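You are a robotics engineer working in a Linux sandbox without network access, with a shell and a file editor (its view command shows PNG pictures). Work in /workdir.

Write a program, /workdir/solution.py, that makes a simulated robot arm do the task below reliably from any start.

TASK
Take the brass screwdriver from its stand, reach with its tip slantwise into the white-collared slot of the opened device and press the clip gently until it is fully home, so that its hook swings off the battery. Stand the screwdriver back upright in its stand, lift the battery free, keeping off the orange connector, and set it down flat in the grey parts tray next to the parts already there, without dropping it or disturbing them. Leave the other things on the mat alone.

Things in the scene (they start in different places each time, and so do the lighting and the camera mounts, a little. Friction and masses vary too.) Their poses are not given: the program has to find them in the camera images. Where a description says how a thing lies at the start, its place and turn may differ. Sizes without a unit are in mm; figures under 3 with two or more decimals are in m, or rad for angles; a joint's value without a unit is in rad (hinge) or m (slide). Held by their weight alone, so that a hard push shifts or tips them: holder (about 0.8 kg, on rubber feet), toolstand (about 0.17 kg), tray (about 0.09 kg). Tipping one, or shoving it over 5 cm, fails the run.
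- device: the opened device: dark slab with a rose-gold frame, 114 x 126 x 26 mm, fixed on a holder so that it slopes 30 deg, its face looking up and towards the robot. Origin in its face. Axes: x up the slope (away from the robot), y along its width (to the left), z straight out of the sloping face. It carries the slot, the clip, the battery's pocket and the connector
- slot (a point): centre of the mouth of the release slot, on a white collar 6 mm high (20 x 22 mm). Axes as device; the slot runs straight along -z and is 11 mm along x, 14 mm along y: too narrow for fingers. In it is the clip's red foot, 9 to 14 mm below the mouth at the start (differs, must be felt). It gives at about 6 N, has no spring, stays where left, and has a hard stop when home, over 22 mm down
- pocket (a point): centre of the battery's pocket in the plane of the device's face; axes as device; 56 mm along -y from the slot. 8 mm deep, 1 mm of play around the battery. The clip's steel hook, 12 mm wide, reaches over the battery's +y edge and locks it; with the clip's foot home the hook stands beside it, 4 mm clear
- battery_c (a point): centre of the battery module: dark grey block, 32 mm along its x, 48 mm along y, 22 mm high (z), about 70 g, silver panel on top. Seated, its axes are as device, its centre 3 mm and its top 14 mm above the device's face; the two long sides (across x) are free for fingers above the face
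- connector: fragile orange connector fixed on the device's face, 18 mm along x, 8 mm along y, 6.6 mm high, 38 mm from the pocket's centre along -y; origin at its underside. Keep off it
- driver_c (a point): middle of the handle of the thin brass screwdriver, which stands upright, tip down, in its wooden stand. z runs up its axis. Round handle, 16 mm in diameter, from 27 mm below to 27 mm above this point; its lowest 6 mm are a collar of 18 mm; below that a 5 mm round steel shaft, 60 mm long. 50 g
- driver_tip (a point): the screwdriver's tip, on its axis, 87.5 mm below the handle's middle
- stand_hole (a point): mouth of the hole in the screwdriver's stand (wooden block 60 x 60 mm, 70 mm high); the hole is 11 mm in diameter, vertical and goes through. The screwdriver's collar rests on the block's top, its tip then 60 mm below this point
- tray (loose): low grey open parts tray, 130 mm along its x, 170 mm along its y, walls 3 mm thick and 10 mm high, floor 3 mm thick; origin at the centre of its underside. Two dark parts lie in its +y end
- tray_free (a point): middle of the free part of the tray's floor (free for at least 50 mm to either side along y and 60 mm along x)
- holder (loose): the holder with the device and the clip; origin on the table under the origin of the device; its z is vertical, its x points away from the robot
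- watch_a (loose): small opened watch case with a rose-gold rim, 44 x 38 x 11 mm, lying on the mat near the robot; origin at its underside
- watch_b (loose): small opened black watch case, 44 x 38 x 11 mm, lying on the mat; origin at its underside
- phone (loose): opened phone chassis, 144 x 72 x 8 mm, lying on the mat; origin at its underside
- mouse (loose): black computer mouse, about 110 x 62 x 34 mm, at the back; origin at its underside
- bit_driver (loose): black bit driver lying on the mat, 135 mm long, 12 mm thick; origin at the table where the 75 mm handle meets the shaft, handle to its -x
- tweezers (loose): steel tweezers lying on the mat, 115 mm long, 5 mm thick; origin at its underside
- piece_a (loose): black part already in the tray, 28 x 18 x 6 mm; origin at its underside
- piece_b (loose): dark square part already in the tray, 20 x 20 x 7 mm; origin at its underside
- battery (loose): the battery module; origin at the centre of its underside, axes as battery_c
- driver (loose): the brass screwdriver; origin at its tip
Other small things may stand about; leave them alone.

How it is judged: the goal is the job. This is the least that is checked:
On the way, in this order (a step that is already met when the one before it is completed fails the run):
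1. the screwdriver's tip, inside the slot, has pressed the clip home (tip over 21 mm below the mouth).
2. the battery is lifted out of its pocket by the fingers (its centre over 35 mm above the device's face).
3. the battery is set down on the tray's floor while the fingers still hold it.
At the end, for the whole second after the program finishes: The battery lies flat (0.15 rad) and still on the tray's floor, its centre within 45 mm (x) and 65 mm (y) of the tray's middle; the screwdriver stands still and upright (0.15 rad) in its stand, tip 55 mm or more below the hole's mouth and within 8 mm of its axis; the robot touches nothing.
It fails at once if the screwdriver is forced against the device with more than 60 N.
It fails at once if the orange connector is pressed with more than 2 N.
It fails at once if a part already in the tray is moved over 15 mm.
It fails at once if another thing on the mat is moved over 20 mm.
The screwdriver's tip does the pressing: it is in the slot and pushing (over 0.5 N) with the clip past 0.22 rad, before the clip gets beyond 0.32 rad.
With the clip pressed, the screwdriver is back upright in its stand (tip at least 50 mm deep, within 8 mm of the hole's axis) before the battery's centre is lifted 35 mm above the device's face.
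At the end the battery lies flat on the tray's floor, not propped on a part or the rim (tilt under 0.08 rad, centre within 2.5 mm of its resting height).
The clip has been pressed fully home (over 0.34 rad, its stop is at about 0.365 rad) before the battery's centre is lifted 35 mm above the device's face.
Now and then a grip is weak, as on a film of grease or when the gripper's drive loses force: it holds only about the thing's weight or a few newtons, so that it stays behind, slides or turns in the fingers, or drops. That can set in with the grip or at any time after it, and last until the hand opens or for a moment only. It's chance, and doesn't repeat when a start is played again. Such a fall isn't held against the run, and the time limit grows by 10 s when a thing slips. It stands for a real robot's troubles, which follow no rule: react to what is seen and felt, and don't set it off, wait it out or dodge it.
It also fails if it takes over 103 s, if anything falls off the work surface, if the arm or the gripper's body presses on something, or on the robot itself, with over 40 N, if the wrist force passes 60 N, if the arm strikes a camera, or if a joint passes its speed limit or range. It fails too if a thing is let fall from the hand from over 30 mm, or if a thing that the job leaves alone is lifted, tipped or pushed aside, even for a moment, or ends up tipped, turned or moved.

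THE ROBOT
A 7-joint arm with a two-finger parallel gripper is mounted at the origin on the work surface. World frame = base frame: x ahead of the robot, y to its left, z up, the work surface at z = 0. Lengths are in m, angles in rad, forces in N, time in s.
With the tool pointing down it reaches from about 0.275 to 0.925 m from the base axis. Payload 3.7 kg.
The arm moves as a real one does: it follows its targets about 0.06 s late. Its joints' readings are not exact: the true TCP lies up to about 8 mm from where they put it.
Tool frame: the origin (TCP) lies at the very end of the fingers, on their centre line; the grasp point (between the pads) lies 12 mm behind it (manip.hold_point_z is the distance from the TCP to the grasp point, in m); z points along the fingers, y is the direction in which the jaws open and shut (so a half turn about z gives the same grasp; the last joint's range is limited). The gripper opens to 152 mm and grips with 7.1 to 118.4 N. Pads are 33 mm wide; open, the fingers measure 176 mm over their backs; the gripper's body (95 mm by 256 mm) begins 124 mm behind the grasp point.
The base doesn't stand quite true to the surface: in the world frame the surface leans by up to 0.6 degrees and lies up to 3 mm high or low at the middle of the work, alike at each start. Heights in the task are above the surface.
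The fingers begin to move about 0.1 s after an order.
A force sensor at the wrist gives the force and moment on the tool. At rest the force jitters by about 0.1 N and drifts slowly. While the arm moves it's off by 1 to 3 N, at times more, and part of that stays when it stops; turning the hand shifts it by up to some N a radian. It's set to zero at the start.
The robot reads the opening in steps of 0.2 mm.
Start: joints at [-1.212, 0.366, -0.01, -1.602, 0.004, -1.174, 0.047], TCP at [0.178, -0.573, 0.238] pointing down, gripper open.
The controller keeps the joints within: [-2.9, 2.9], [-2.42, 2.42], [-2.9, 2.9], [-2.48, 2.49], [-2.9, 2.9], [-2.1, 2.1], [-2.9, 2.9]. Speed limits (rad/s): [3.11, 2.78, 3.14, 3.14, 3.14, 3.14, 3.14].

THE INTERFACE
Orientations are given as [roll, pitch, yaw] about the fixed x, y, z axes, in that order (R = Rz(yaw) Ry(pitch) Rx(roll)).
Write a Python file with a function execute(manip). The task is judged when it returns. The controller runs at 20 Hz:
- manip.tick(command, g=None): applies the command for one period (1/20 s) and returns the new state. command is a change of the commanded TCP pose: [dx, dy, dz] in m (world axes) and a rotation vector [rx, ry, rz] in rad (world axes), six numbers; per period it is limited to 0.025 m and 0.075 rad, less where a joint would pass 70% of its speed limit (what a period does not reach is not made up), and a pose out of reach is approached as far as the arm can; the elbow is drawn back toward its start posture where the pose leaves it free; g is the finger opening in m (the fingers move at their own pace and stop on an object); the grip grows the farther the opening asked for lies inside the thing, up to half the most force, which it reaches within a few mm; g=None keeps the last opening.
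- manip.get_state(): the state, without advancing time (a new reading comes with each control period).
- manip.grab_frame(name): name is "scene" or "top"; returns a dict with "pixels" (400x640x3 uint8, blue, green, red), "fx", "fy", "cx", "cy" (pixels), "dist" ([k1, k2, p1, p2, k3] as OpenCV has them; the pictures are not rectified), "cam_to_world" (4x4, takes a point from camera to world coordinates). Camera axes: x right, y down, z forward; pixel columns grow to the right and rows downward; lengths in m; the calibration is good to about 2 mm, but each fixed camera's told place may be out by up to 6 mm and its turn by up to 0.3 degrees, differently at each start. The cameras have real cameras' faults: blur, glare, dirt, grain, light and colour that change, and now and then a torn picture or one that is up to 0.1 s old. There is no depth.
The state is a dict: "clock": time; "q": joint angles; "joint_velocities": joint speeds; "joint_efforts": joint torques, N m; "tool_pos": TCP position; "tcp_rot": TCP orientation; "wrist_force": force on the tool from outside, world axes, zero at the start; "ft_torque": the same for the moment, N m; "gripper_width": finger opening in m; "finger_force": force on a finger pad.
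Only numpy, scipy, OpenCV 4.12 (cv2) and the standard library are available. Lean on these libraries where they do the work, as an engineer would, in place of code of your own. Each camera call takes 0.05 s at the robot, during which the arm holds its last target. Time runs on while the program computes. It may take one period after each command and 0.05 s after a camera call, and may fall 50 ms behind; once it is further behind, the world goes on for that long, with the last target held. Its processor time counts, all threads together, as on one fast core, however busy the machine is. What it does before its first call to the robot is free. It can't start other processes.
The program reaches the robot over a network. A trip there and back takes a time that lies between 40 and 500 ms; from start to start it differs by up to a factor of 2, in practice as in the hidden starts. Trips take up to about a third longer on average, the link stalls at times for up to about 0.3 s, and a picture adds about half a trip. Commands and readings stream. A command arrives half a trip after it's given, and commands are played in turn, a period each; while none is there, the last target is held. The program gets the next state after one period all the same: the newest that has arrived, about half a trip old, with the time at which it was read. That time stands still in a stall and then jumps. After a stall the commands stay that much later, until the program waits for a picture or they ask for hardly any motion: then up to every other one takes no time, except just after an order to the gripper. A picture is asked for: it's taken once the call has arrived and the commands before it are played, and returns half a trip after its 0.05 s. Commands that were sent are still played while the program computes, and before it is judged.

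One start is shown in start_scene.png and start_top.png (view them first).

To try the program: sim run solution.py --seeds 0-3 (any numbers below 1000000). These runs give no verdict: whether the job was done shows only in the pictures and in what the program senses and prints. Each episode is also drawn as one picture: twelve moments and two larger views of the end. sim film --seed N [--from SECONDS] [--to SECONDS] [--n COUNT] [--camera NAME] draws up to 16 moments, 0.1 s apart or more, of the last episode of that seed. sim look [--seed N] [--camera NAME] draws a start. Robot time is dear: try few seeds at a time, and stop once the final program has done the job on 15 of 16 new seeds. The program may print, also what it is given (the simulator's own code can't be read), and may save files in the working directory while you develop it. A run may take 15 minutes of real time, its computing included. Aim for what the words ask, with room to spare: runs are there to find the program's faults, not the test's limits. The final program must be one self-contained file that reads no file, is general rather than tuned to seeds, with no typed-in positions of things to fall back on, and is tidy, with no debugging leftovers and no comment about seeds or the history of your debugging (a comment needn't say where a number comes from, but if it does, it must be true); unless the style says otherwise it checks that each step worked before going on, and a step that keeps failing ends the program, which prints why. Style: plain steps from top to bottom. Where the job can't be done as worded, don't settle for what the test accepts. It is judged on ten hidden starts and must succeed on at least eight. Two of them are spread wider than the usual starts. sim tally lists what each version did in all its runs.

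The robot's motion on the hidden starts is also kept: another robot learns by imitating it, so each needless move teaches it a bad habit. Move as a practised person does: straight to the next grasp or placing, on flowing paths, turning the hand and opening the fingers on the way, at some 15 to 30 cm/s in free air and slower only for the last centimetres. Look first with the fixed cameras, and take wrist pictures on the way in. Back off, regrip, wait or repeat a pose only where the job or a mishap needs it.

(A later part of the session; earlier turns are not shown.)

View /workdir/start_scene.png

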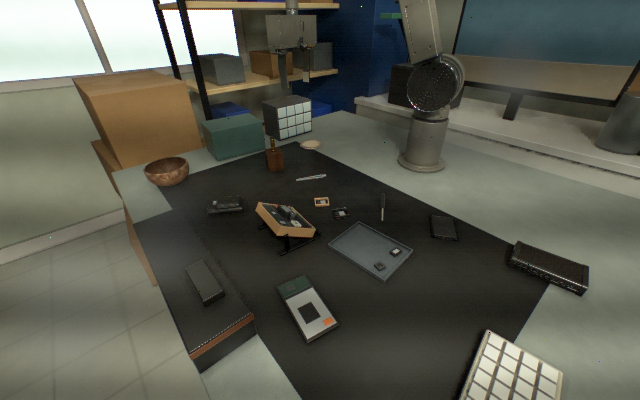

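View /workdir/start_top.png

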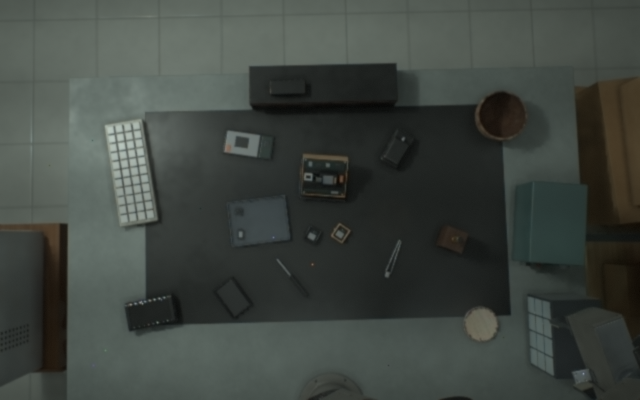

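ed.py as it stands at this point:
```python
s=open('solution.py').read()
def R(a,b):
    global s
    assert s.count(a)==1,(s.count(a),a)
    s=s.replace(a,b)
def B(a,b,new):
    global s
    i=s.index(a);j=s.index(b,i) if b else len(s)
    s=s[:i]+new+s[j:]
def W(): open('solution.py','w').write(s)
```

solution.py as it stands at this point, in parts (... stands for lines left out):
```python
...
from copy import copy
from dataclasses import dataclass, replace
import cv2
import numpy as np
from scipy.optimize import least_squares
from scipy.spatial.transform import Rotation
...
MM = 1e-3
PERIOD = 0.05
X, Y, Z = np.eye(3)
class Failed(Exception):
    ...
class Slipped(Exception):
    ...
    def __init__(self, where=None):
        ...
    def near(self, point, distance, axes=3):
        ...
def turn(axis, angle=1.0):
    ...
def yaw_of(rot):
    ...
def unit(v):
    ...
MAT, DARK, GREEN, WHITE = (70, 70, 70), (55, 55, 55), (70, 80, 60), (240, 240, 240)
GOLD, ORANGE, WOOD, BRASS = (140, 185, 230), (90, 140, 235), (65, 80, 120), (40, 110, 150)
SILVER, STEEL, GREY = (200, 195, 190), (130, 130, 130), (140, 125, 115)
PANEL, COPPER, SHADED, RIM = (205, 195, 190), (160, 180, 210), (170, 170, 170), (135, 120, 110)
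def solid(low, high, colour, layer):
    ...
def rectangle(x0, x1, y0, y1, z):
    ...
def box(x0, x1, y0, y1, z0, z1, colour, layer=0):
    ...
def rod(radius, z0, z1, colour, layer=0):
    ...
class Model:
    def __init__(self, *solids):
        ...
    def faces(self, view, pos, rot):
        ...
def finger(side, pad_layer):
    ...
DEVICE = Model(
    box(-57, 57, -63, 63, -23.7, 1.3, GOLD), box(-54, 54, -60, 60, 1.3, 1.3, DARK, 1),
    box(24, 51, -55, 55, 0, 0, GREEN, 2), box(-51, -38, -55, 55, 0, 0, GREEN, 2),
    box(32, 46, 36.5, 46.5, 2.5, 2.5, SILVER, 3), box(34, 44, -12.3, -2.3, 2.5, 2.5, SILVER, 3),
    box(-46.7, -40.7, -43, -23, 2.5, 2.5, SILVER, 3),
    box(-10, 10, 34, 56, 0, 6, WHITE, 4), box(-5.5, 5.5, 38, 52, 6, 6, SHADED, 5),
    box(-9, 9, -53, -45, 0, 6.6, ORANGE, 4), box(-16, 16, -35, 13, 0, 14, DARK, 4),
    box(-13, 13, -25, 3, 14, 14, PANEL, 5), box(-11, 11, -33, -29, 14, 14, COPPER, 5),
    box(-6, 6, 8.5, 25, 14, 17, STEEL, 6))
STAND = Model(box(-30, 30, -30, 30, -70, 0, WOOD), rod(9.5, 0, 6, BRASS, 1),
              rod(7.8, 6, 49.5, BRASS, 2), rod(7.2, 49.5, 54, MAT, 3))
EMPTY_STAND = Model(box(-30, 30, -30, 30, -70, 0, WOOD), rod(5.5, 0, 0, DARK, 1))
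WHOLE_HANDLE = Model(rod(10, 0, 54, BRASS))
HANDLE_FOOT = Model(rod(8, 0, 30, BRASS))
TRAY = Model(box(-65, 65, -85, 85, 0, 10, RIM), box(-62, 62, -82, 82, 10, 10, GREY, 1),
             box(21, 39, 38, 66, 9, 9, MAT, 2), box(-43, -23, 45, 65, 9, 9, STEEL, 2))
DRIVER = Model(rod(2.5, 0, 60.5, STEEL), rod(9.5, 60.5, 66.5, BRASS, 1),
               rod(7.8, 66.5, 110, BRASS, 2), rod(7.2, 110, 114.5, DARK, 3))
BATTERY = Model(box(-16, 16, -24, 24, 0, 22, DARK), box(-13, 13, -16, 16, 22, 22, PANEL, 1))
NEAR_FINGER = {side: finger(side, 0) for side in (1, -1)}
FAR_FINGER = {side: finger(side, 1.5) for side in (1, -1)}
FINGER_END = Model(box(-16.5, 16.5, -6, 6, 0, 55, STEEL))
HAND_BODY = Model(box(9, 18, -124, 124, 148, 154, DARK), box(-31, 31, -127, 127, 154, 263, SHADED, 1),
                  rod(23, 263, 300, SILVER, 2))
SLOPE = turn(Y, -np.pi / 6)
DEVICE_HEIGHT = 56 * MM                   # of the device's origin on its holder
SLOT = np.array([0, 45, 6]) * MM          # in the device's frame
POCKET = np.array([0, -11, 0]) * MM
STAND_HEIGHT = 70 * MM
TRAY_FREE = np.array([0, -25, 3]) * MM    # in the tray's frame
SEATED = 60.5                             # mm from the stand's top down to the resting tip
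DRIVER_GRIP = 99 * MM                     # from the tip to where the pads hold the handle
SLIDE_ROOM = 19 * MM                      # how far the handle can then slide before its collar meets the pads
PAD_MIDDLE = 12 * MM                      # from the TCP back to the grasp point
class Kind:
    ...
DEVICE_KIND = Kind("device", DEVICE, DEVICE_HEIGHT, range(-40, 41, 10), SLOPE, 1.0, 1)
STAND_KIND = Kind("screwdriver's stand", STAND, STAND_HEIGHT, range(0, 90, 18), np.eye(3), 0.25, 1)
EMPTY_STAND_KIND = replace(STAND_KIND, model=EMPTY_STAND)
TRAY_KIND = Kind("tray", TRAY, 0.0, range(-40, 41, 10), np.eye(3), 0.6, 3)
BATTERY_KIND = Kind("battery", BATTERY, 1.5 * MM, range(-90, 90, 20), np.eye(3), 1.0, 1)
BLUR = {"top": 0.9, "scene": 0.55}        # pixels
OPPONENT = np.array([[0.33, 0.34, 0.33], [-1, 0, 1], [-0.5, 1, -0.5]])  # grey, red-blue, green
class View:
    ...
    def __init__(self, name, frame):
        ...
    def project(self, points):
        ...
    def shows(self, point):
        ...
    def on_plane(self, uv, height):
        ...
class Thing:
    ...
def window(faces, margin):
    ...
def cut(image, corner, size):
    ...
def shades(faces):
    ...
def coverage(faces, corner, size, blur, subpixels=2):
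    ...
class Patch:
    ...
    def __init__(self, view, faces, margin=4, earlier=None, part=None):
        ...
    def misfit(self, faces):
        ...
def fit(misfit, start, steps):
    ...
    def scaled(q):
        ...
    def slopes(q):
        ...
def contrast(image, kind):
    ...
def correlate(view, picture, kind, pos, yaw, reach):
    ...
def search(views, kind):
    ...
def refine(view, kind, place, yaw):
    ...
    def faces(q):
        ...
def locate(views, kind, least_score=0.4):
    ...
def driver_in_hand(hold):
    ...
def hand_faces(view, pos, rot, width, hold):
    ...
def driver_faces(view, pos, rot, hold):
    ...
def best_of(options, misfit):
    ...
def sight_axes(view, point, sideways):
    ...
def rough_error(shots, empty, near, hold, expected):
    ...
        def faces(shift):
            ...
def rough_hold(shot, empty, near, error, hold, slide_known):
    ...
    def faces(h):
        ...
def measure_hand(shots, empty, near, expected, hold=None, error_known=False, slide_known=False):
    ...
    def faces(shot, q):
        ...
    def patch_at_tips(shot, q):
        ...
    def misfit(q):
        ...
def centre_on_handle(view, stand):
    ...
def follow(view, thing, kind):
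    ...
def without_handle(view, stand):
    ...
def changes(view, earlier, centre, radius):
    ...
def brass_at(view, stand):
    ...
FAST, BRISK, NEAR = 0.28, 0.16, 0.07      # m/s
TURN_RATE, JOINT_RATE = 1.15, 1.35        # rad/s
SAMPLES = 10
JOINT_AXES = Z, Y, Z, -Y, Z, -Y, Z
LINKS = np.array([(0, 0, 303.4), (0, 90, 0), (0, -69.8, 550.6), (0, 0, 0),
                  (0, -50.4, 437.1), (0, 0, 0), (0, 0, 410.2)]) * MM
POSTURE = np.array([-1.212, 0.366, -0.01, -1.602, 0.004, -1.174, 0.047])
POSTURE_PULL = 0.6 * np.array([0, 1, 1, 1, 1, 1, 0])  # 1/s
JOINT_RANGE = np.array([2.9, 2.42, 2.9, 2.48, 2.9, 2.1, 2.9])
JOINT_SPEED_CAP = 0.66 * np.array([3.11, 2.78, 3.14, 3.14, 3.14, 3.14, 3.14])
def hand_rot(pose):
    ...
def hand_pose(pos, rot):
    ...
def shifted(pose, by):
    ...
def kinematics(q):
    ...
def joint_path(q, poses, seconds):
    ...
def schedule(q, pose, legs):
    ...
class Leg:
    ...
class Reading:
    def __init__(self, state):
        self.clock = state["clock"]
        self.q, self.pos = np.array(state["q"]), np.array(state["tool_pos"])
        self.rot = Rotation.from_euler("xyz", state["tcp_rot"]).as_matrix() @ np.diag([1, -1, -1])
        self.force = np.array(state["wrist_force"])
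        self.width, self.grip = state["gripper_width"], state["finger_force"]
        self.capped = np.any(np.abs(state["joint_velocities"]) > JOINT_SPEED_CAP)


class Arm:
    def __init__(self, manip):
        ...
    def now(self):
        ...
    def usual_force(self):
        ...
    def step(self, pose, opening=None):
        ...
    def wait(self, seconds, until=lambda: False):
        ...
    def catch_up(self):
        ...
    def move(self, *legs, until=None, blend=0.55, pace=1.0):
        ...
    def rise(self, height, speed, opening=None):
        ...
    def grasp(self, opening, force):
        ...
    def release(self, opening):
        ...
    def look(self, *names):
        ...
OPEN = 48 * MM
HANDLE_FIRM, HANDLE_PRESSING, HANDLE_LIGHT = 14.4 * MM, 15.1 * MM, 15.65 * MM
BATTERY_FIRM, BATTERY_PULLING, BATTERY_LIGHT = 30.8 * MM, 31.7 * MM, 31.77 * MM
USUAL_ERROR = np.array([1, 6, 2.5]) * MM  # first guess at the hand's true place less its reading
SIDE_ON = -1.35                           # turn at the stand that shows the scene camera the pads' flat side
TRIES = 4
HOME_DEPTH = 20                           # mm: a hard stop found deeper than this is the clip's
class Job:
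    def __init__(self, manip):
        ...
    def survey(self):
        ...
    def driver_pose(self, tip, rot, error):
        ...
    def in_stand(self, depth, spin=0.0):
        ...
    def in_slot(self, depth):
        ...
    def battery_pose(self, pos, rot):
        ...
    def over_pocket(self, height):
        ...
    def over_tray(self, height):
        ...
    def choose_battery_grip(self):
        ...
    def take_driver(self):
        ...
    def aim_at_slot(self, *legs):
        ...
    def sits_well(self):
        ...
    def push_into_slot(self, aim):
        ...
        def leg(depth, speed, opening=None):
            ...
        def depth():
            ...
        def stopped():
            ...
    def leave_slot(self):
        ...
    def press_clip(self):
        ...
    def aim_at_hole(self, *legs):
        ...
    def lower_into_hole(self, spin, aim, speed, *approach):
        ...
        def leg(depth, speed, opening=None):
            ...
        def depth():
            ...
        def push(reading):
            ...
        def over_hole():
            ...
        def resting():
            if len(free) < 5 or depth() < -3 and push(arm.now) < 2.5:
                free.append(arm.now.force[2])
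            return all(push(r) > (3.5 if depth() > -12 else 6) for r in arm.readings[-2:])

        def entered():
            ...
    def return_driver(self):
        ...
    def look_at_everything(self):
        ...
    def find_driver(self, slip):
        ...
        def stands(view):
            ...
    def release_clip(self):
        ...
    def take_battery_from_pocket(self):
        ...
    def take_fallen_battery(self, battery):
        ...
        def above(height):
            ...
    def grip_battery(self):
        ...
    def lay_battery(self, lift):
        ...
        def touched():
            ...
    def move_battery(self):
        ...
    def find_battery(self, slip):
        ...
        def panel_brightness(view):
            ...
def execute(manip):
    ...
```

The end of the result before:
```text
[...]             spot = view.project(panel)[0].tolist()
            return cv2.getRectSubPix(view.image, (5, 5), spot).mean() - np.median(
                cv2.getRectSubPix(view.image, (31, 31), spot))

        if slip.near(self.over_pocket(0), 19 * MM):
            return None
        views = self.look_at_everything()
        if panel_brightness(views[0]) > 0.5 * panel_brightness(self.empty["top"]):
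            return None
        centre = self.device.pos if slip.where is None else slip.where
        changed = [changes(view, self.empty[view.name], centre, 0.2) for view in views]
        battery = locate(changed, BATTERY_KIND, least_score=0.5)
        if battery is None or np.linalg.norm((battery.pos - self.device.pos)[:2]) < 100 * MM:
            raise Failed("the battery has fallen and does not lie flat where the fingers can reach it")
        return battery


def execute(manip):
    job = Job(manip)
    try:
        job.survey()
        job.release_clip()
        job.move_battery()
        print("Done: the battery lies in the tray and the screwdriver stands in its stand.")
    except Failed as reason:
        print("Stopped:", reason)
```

```bash
cd /workdir; python3 - <<'E'
from ed import *
R('        self.clock = state["clock"]\n','')
R("""            if len(free) < 5 or depth() < -3 and push(arm.now) < 2.5:
                free.append(arm.now.force[2])
            return all(push(r) > (3.5 if depth() > -12 else 6) for r in arm.readings[-2:])""","""            limit = 3.5 if depth() > -12 else 6  # higher up the arm is still braking
            if len(free) < 5 or depth() < -3 and push(arm.now) < limit - 1:
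                free.append(arm.now.force[2])
            return all(push(r) > limit for r in arm.readings[-2:])""")
W()
E
sim run solution.py --seeds 100-107 | grep -v printed | sed 's/(forces smoothed.*limit)//' | tee v1.log
```

```text
seed 100: ran (35.52 s, 1.99 s of it while the program computed)
  peaks : {'wrist_N': 17.91, 'joint_speed': 0.46}
    Done: the battery lies in the tray and the screwdriver stands in its stand.
seed 101: ran (37.93 s, 1.88 s of it while the program computed)
  peaks : {'wrist_N': 20.78, 'joint_speed': 0.43}
    Done: the battery lies in the tray and the screwdriver stands in its stand.
seed 102: ran (36.41 s, 2.33 s of it while the program computed)
  peaks : {'wrist_N': 18.45, 'joint_speed': 0.4}
    Done: the battery lies in the tray and the screwdriver stands in its stand.
seed 103: ran (40.35 s, 2.36 s of it while the program computed)
  peaks : {'wrist_N': 26.07, 'joint_speed': 0.45}
    Done: the battery lies in the tray and the screwdriver stands in its stand.
seed 104: ran (40.23 s, 2.08 s of it while the program computed)
  peaks : {'wrist_N': 22.9, 'joint_speed': 0.47}
    Done: the battery lies in the tray and the screwdriver stands in its stand.
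seed 105: ran (37.95 s, 2.48 s of it while the program computed)
  peaks : {'wrist_N': 20.93, 'joint_speed': 0.5}
    Done: the battery lies in the tray and the screwdriver stands in its stand.
seed 106: ran (35.94 s, 1.95 s of it while the program computed)
  peaks : {'wrist_N': 16.83, 'joint_speed': 0.45}
    Done: the battery lies in the tray and the screwdriver stands in its stand.
seed 107: ran (37.8 s, 1.78 s of it while the program computed)
  peaks : {'wrist_N': 24.64, 'joint_speed': 0.43}
    Done: the battery lies in the tray and the screwdriver stands in its stand.
seed 100 drawn, picture: /workdir/pics/film_65_100.png
seed 101 drawn, picture: /workdir/pics/film_65_101.png
seed 102 drawn, picture: /workdir/pics/film_65_102.png
seed 103 drawn, picture: /workdir/pics/film_65_103.png
seed 104 drawn, picture: /workdir/pics/film_65_104.png
seed 105 drawn, picture: /workdir/pics/film_65_105.png
seed 106 drawn, picture: /workdir/pics/film_65_106.png
seed 107 drawn, picture: /workdir/pics/film_65_107.png
8 run
```

```bash
cd /workdir; sim run solution.py --seeds 108-115 | grep -v "printed\|drawn" | sed 's/(forces smoothed.*limit)//' | tee v2.log; python3 - <<'E'
import cv2,glob,numpy as np
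T=[];S=[]
for s in range(100,116):
    im=cv2.imread(sorted(glob.glob('pics/film_*_%d.png'%s))[-1])
    a=cv2.resize(im[785:1045,100:520],(480,297),interpolation=cv2.INTER_CUBIC);b=cv2.resize(im[810:1060,740:1110],(480,324),interpolation=cv2.INTER_CUBIC)
    for x,L in((a,T),(b,S)):cv2.putText(x,str(s),(5,20),0,.7,(0,255,255),2);L.append(x)
for n,L in(('z',T),('z2',S)):cv2.imwrite(n+'.png',np.vstack([np.hstack(L[i:i+4]) for i in range(0,16,4)]))
E
```

View /workdir/z.png

View /workdir/z2.png

```text
seed 108: ran (38.78 s, 3.03 s of it while the program computed)
  peaks : {'wrist_N': 19.84, 'joint_speed': 0.35}
    Done: the battery lies in the tray and the screwdriver stands in its stand.
seed 109: ran (38.9 s, 2.3 s of it while the program computed)
  peaks : {'wrist_N': 20.02, 'joint_speed': 0.45}
    Done: the battery lies in the tray and the screwdriver stands in its stand.
seed 110: ran (36.58 s, 1.72 s of it while the program computed)
  peaks : {'wrist_N': 19.88, 'joint_speed': 0.44}
    Done: the battery lies in the tray and the screwdriver stands in its stand.
seed 111: ran (39.12 s, 1.87 s of it while the program computed)
  peaks : {'wrist_N': 19.29, 'joint_speed': 0.42}
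    Done: the battery lies in the tray and the screwdriver stands in its stand.
seed 112: ran (39.04 s, 2.47 s of it while the program computed)
  peaks : {'wrist_N': 20.8, 'joint_speed': 0.43}
    Done: the battery lies in the tray and the screwdriver stands in its stand.
seed 113: ran (38.33 s, 2.13 s of it while the program computed)
  peaks : {'wrist_N': 23.43, 'joint_speed': 0.46}
    Done: the battery lies in the tray and the screwdriver stands in its stand.
seed 114: ran (38.65 s, 2.26 s of it while the program computed)
  peaks : {'wrist_N': 21.04, 'joint_speed': 0.44}
    Done: the battery lies in the tray and the screwdriver stands in its stand.
seed 115: ran (37.93 s, 1.72 s of it while the program computed)
  peaks : {'wrist_N': 15.86, 'joint_speed': 0.4}
    Done: the battery lies in the tray and the screwdriver stands in its stand.
8 run
```

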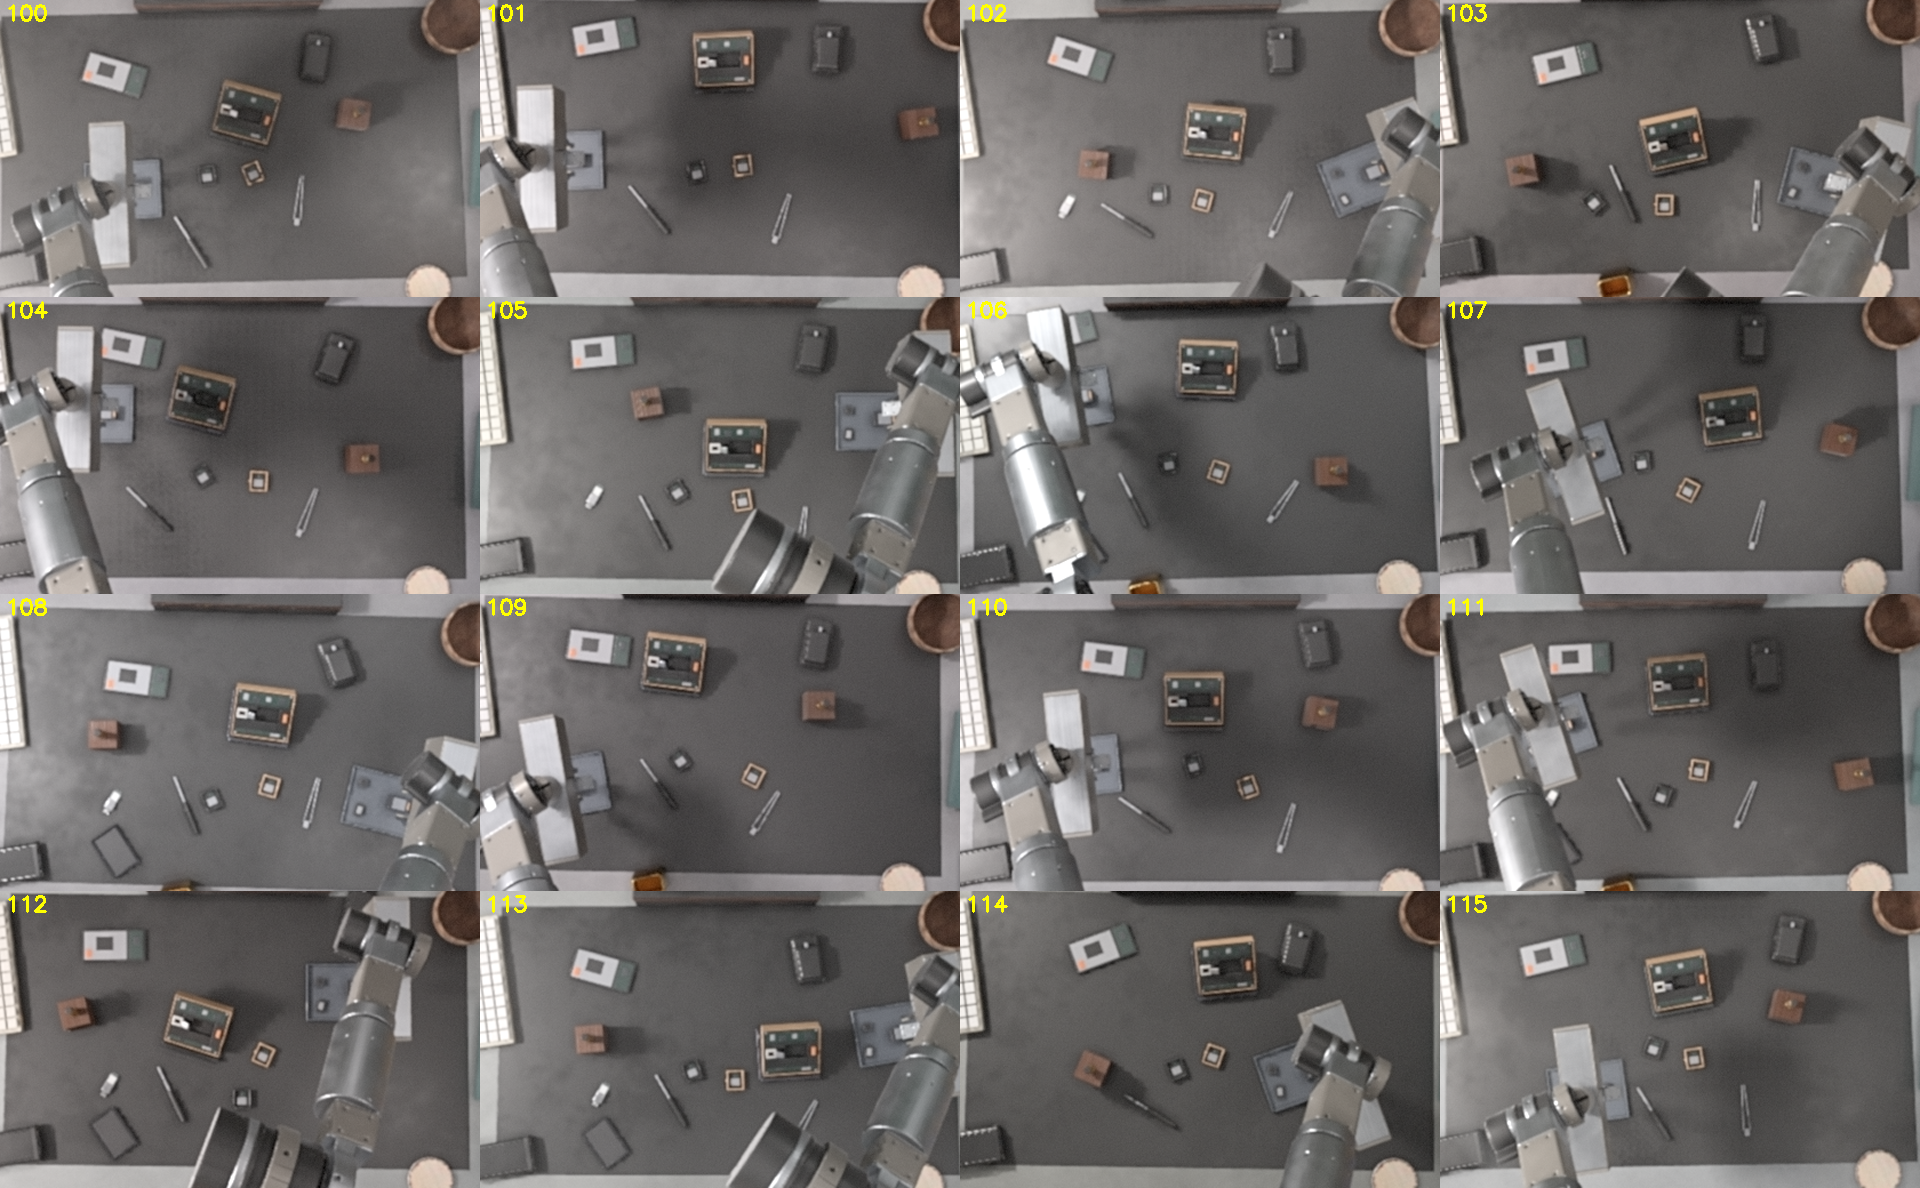

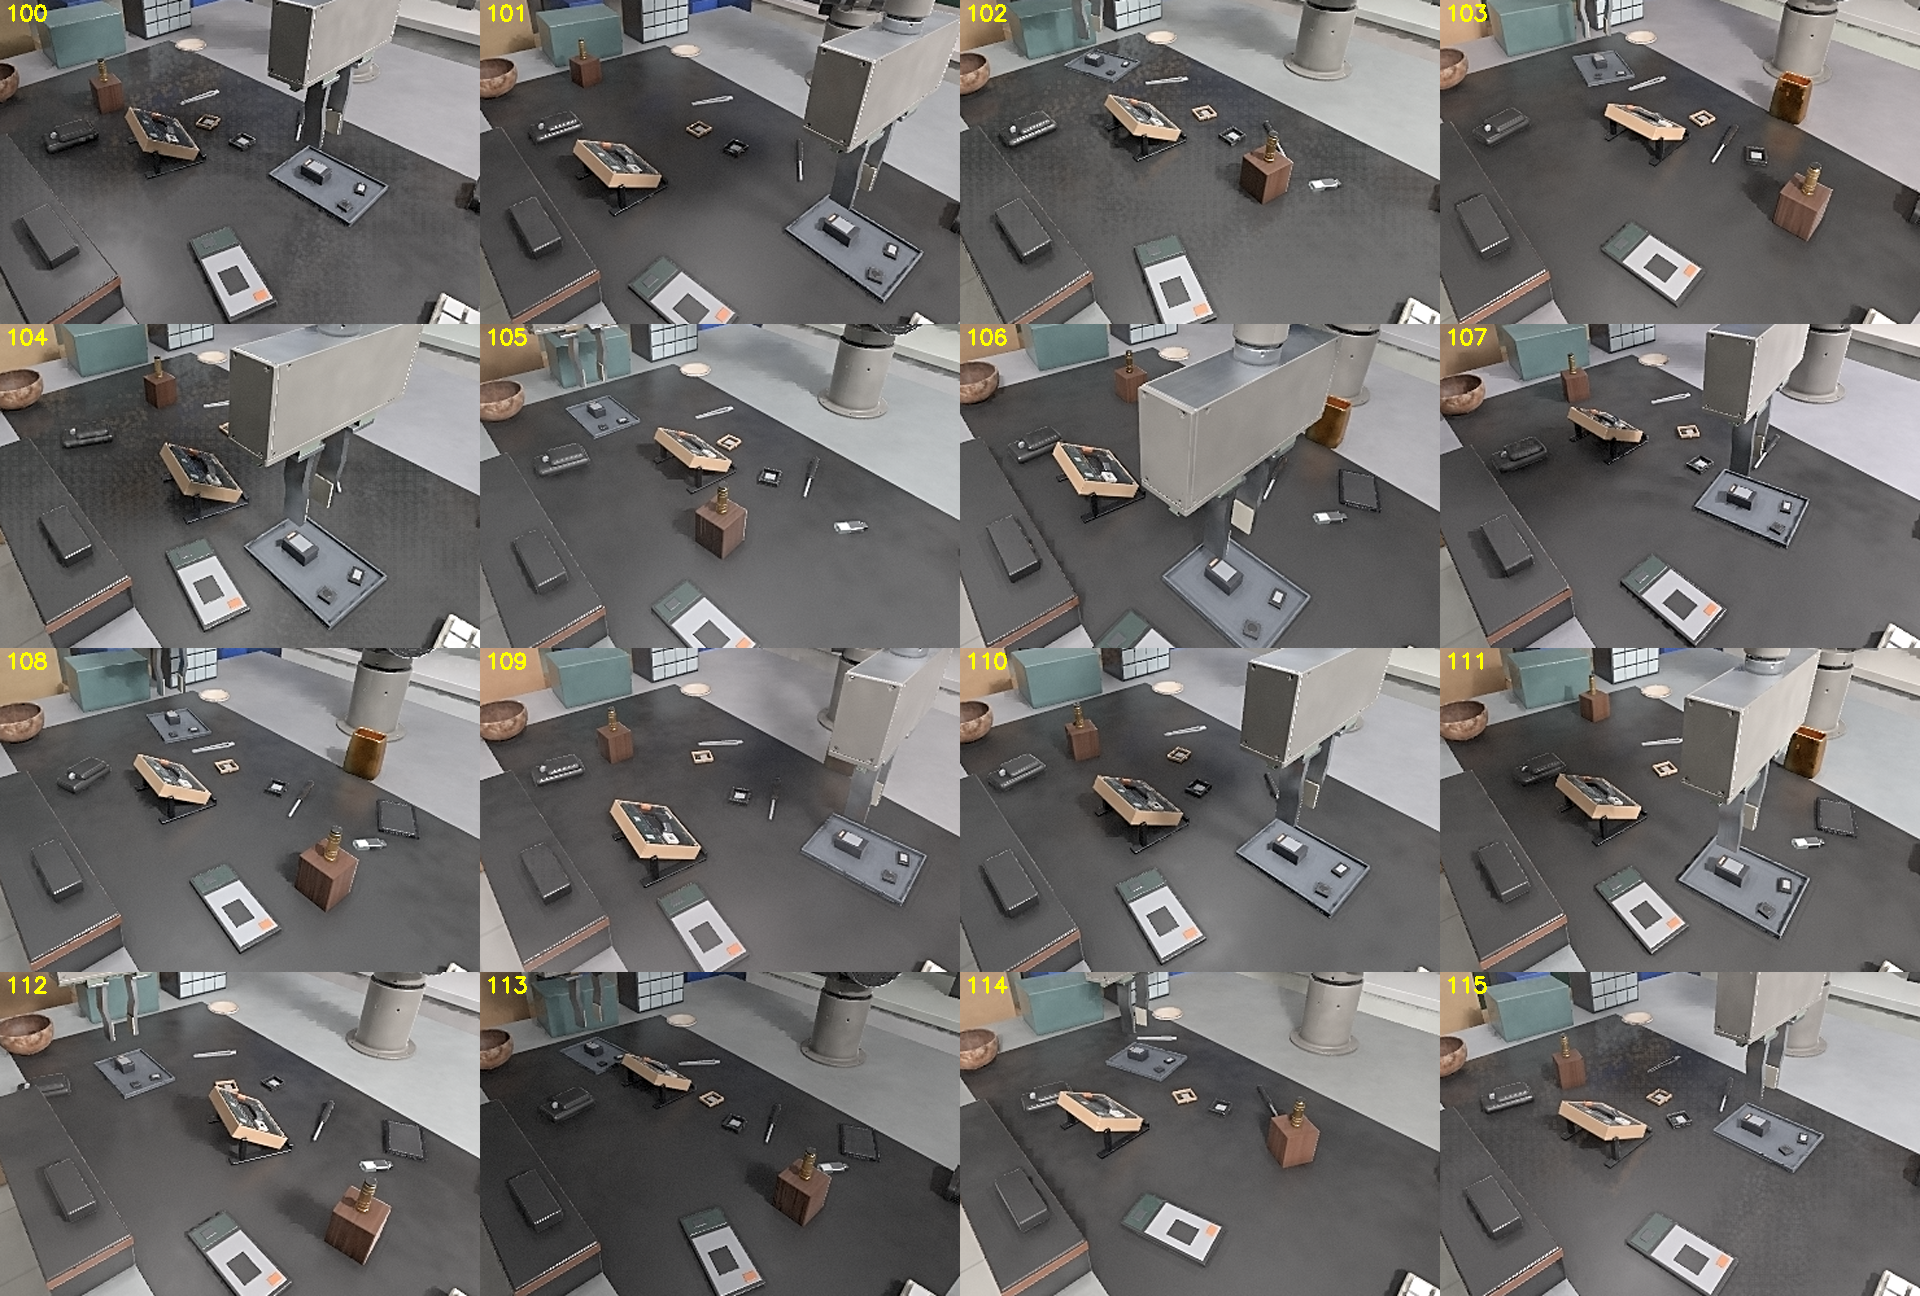

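```bash
cd /workdir; p=$(sim film --seed 109 --from 29 --to 32.5 --n 6 | awk '{print $2}'); cp $p z.png; sim tally | tail -22 | cut -c1-200; grep -n -i "dbg\|seed\|mark(\|open(\|pickle" solution.py; grep -n "#" solution.py | cut -c1-150 | head -24
```

View /workdir/z.png

```text
versions 1-3: 17 runs
version 4, dev.py: 4 runs, on seeds 1-4; peak wrist force 0 N, highest fall 0 mm, largest shift of a thing to be left alone 0 mm
version 5, dev.py: 4 runs, on seeds 1-4; peak wrist force 36 N, highest fall 0 mm, largest shift of a thing to be left alone 0 mm
version 6, dev.py: 8 runs, on seeds 4-11; peak wrist force 47 N, highest fall 0 mm, largest shift of a thing to be left alone 0 mm
version 7, dev.py: 11 runs, on seeds 10,12-21; peak wrist force 60 N, highest fall 0 mm, largest shift of a thing to be left alone 0 mm
version 8, dev.py: 7 runs, on seeds 8,13,18,22-25; peak wrist force 27 N, highest fall 0 mm, largest shift of a thing to be left alone 0 mm
version 9, dev.py: 1 runs, on seeds 26; peak wrist force 60 N, highest fall 0 mm, largest shift of a thing to be left alone 0 mm
version 10, dev.py: 1 runs, on seeds 27; peak wrist force 64 N, highest fall 70 mm, largest shift of a thing to be left alone 10 mm
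version 11, dev.py: 1 runs, on seeds 28; peak wrist force 40 N, highest fall 1 mm, largest shift of a thing to be left alone 0 mm
version 12, dev.py: 1 runs, on seeds 26; peak wrist force 23 N, highest fall 0 mm, largest shift of a thing to be left alone 0 mm
version 13, dev.py: 1 runs, on seeds 25; peak wrist force 24 N, highest fall 0 mm, largest shift of a thing to be left alone 0 mm
version 14, dev.py: 1 runs, on seeds 27; peak wrist force 19 N, highest fall 0 mm, largest shift of a thing to be left alone 0 mm
version 15, solution.py as it stands: 16 runs, on seeds 100-115; peak wrist force 26 N, highest fall 0 mm, largest shift of a thing to be left alone 0 mm
30:        self.where = where  # the hand's place at the time, if known
48:# ---------------------------------------------------------------- solid models (sizes in mm)
139:DEVICE_HEIGHT = 56 * MM                   # of the device's origin on its holder
140:SLOT = np.array([0, 45, 6]) * MM          # in the device's frame
143:TRAY_FREE = np.array([0, -25, 3]) * MM    # in the tray's frame
144:SEATED = 60.5                             # mm from the stand's top down to the resting tip
145:DRIVER_GRIP = 99 * MM                     # from the tip to where the pads hold the handle
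146:SLIDE_ROOM = 19 * MM                      # how far the handle can then slide before its collar meets the pads
147:PAD_MIDDLE = 12 * MM                      # from the TCP back to the grasp point
156:    yaws: range         # degrees
158:    grey_weight: float  # of brightness against colour
159:    scale: int          # pixels
169:# ---------------------------------------------------------------- seeing
171:BLUR = {"top": 0.9, "scene": 0.55}        # pixels
172:OPPONENT = np.array([[0.33, 0.34, 0.33], [-1, 0, 1], [-0.5, 1, -0.5]])  # grey, red-blue, green
203:    bias: dict  # by camera: how far from their true place it shows things near this one
496:# ---------------------------------------------------------------- moving and feeling
498:FAST, BRISK, NEAR = 0.28, 0.16, 0.07      # m/s
499:TURN_RATE, JOINT_RATE = 1.15, 1.35        # rad/s
505:POSTURE_PULL = 0.6 * np.array([0, 1, 1, 1, 1, 1, 0])  # 1/s
564:    opening: float = None  # ordered as the leg begins
660:# ---------------------------------------------------------------- the steps of the job
662:# Finger openings. The arm is stiff and its readings come late, so contacts are made with a
663:# grip that lets the thing slide before the force grows large.
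```

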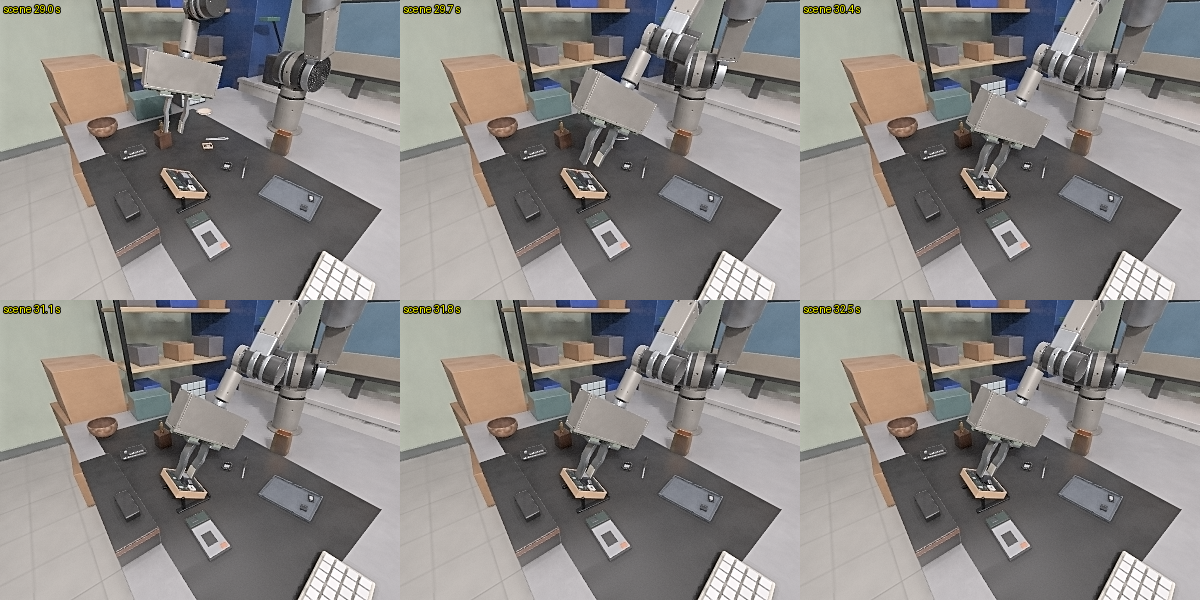

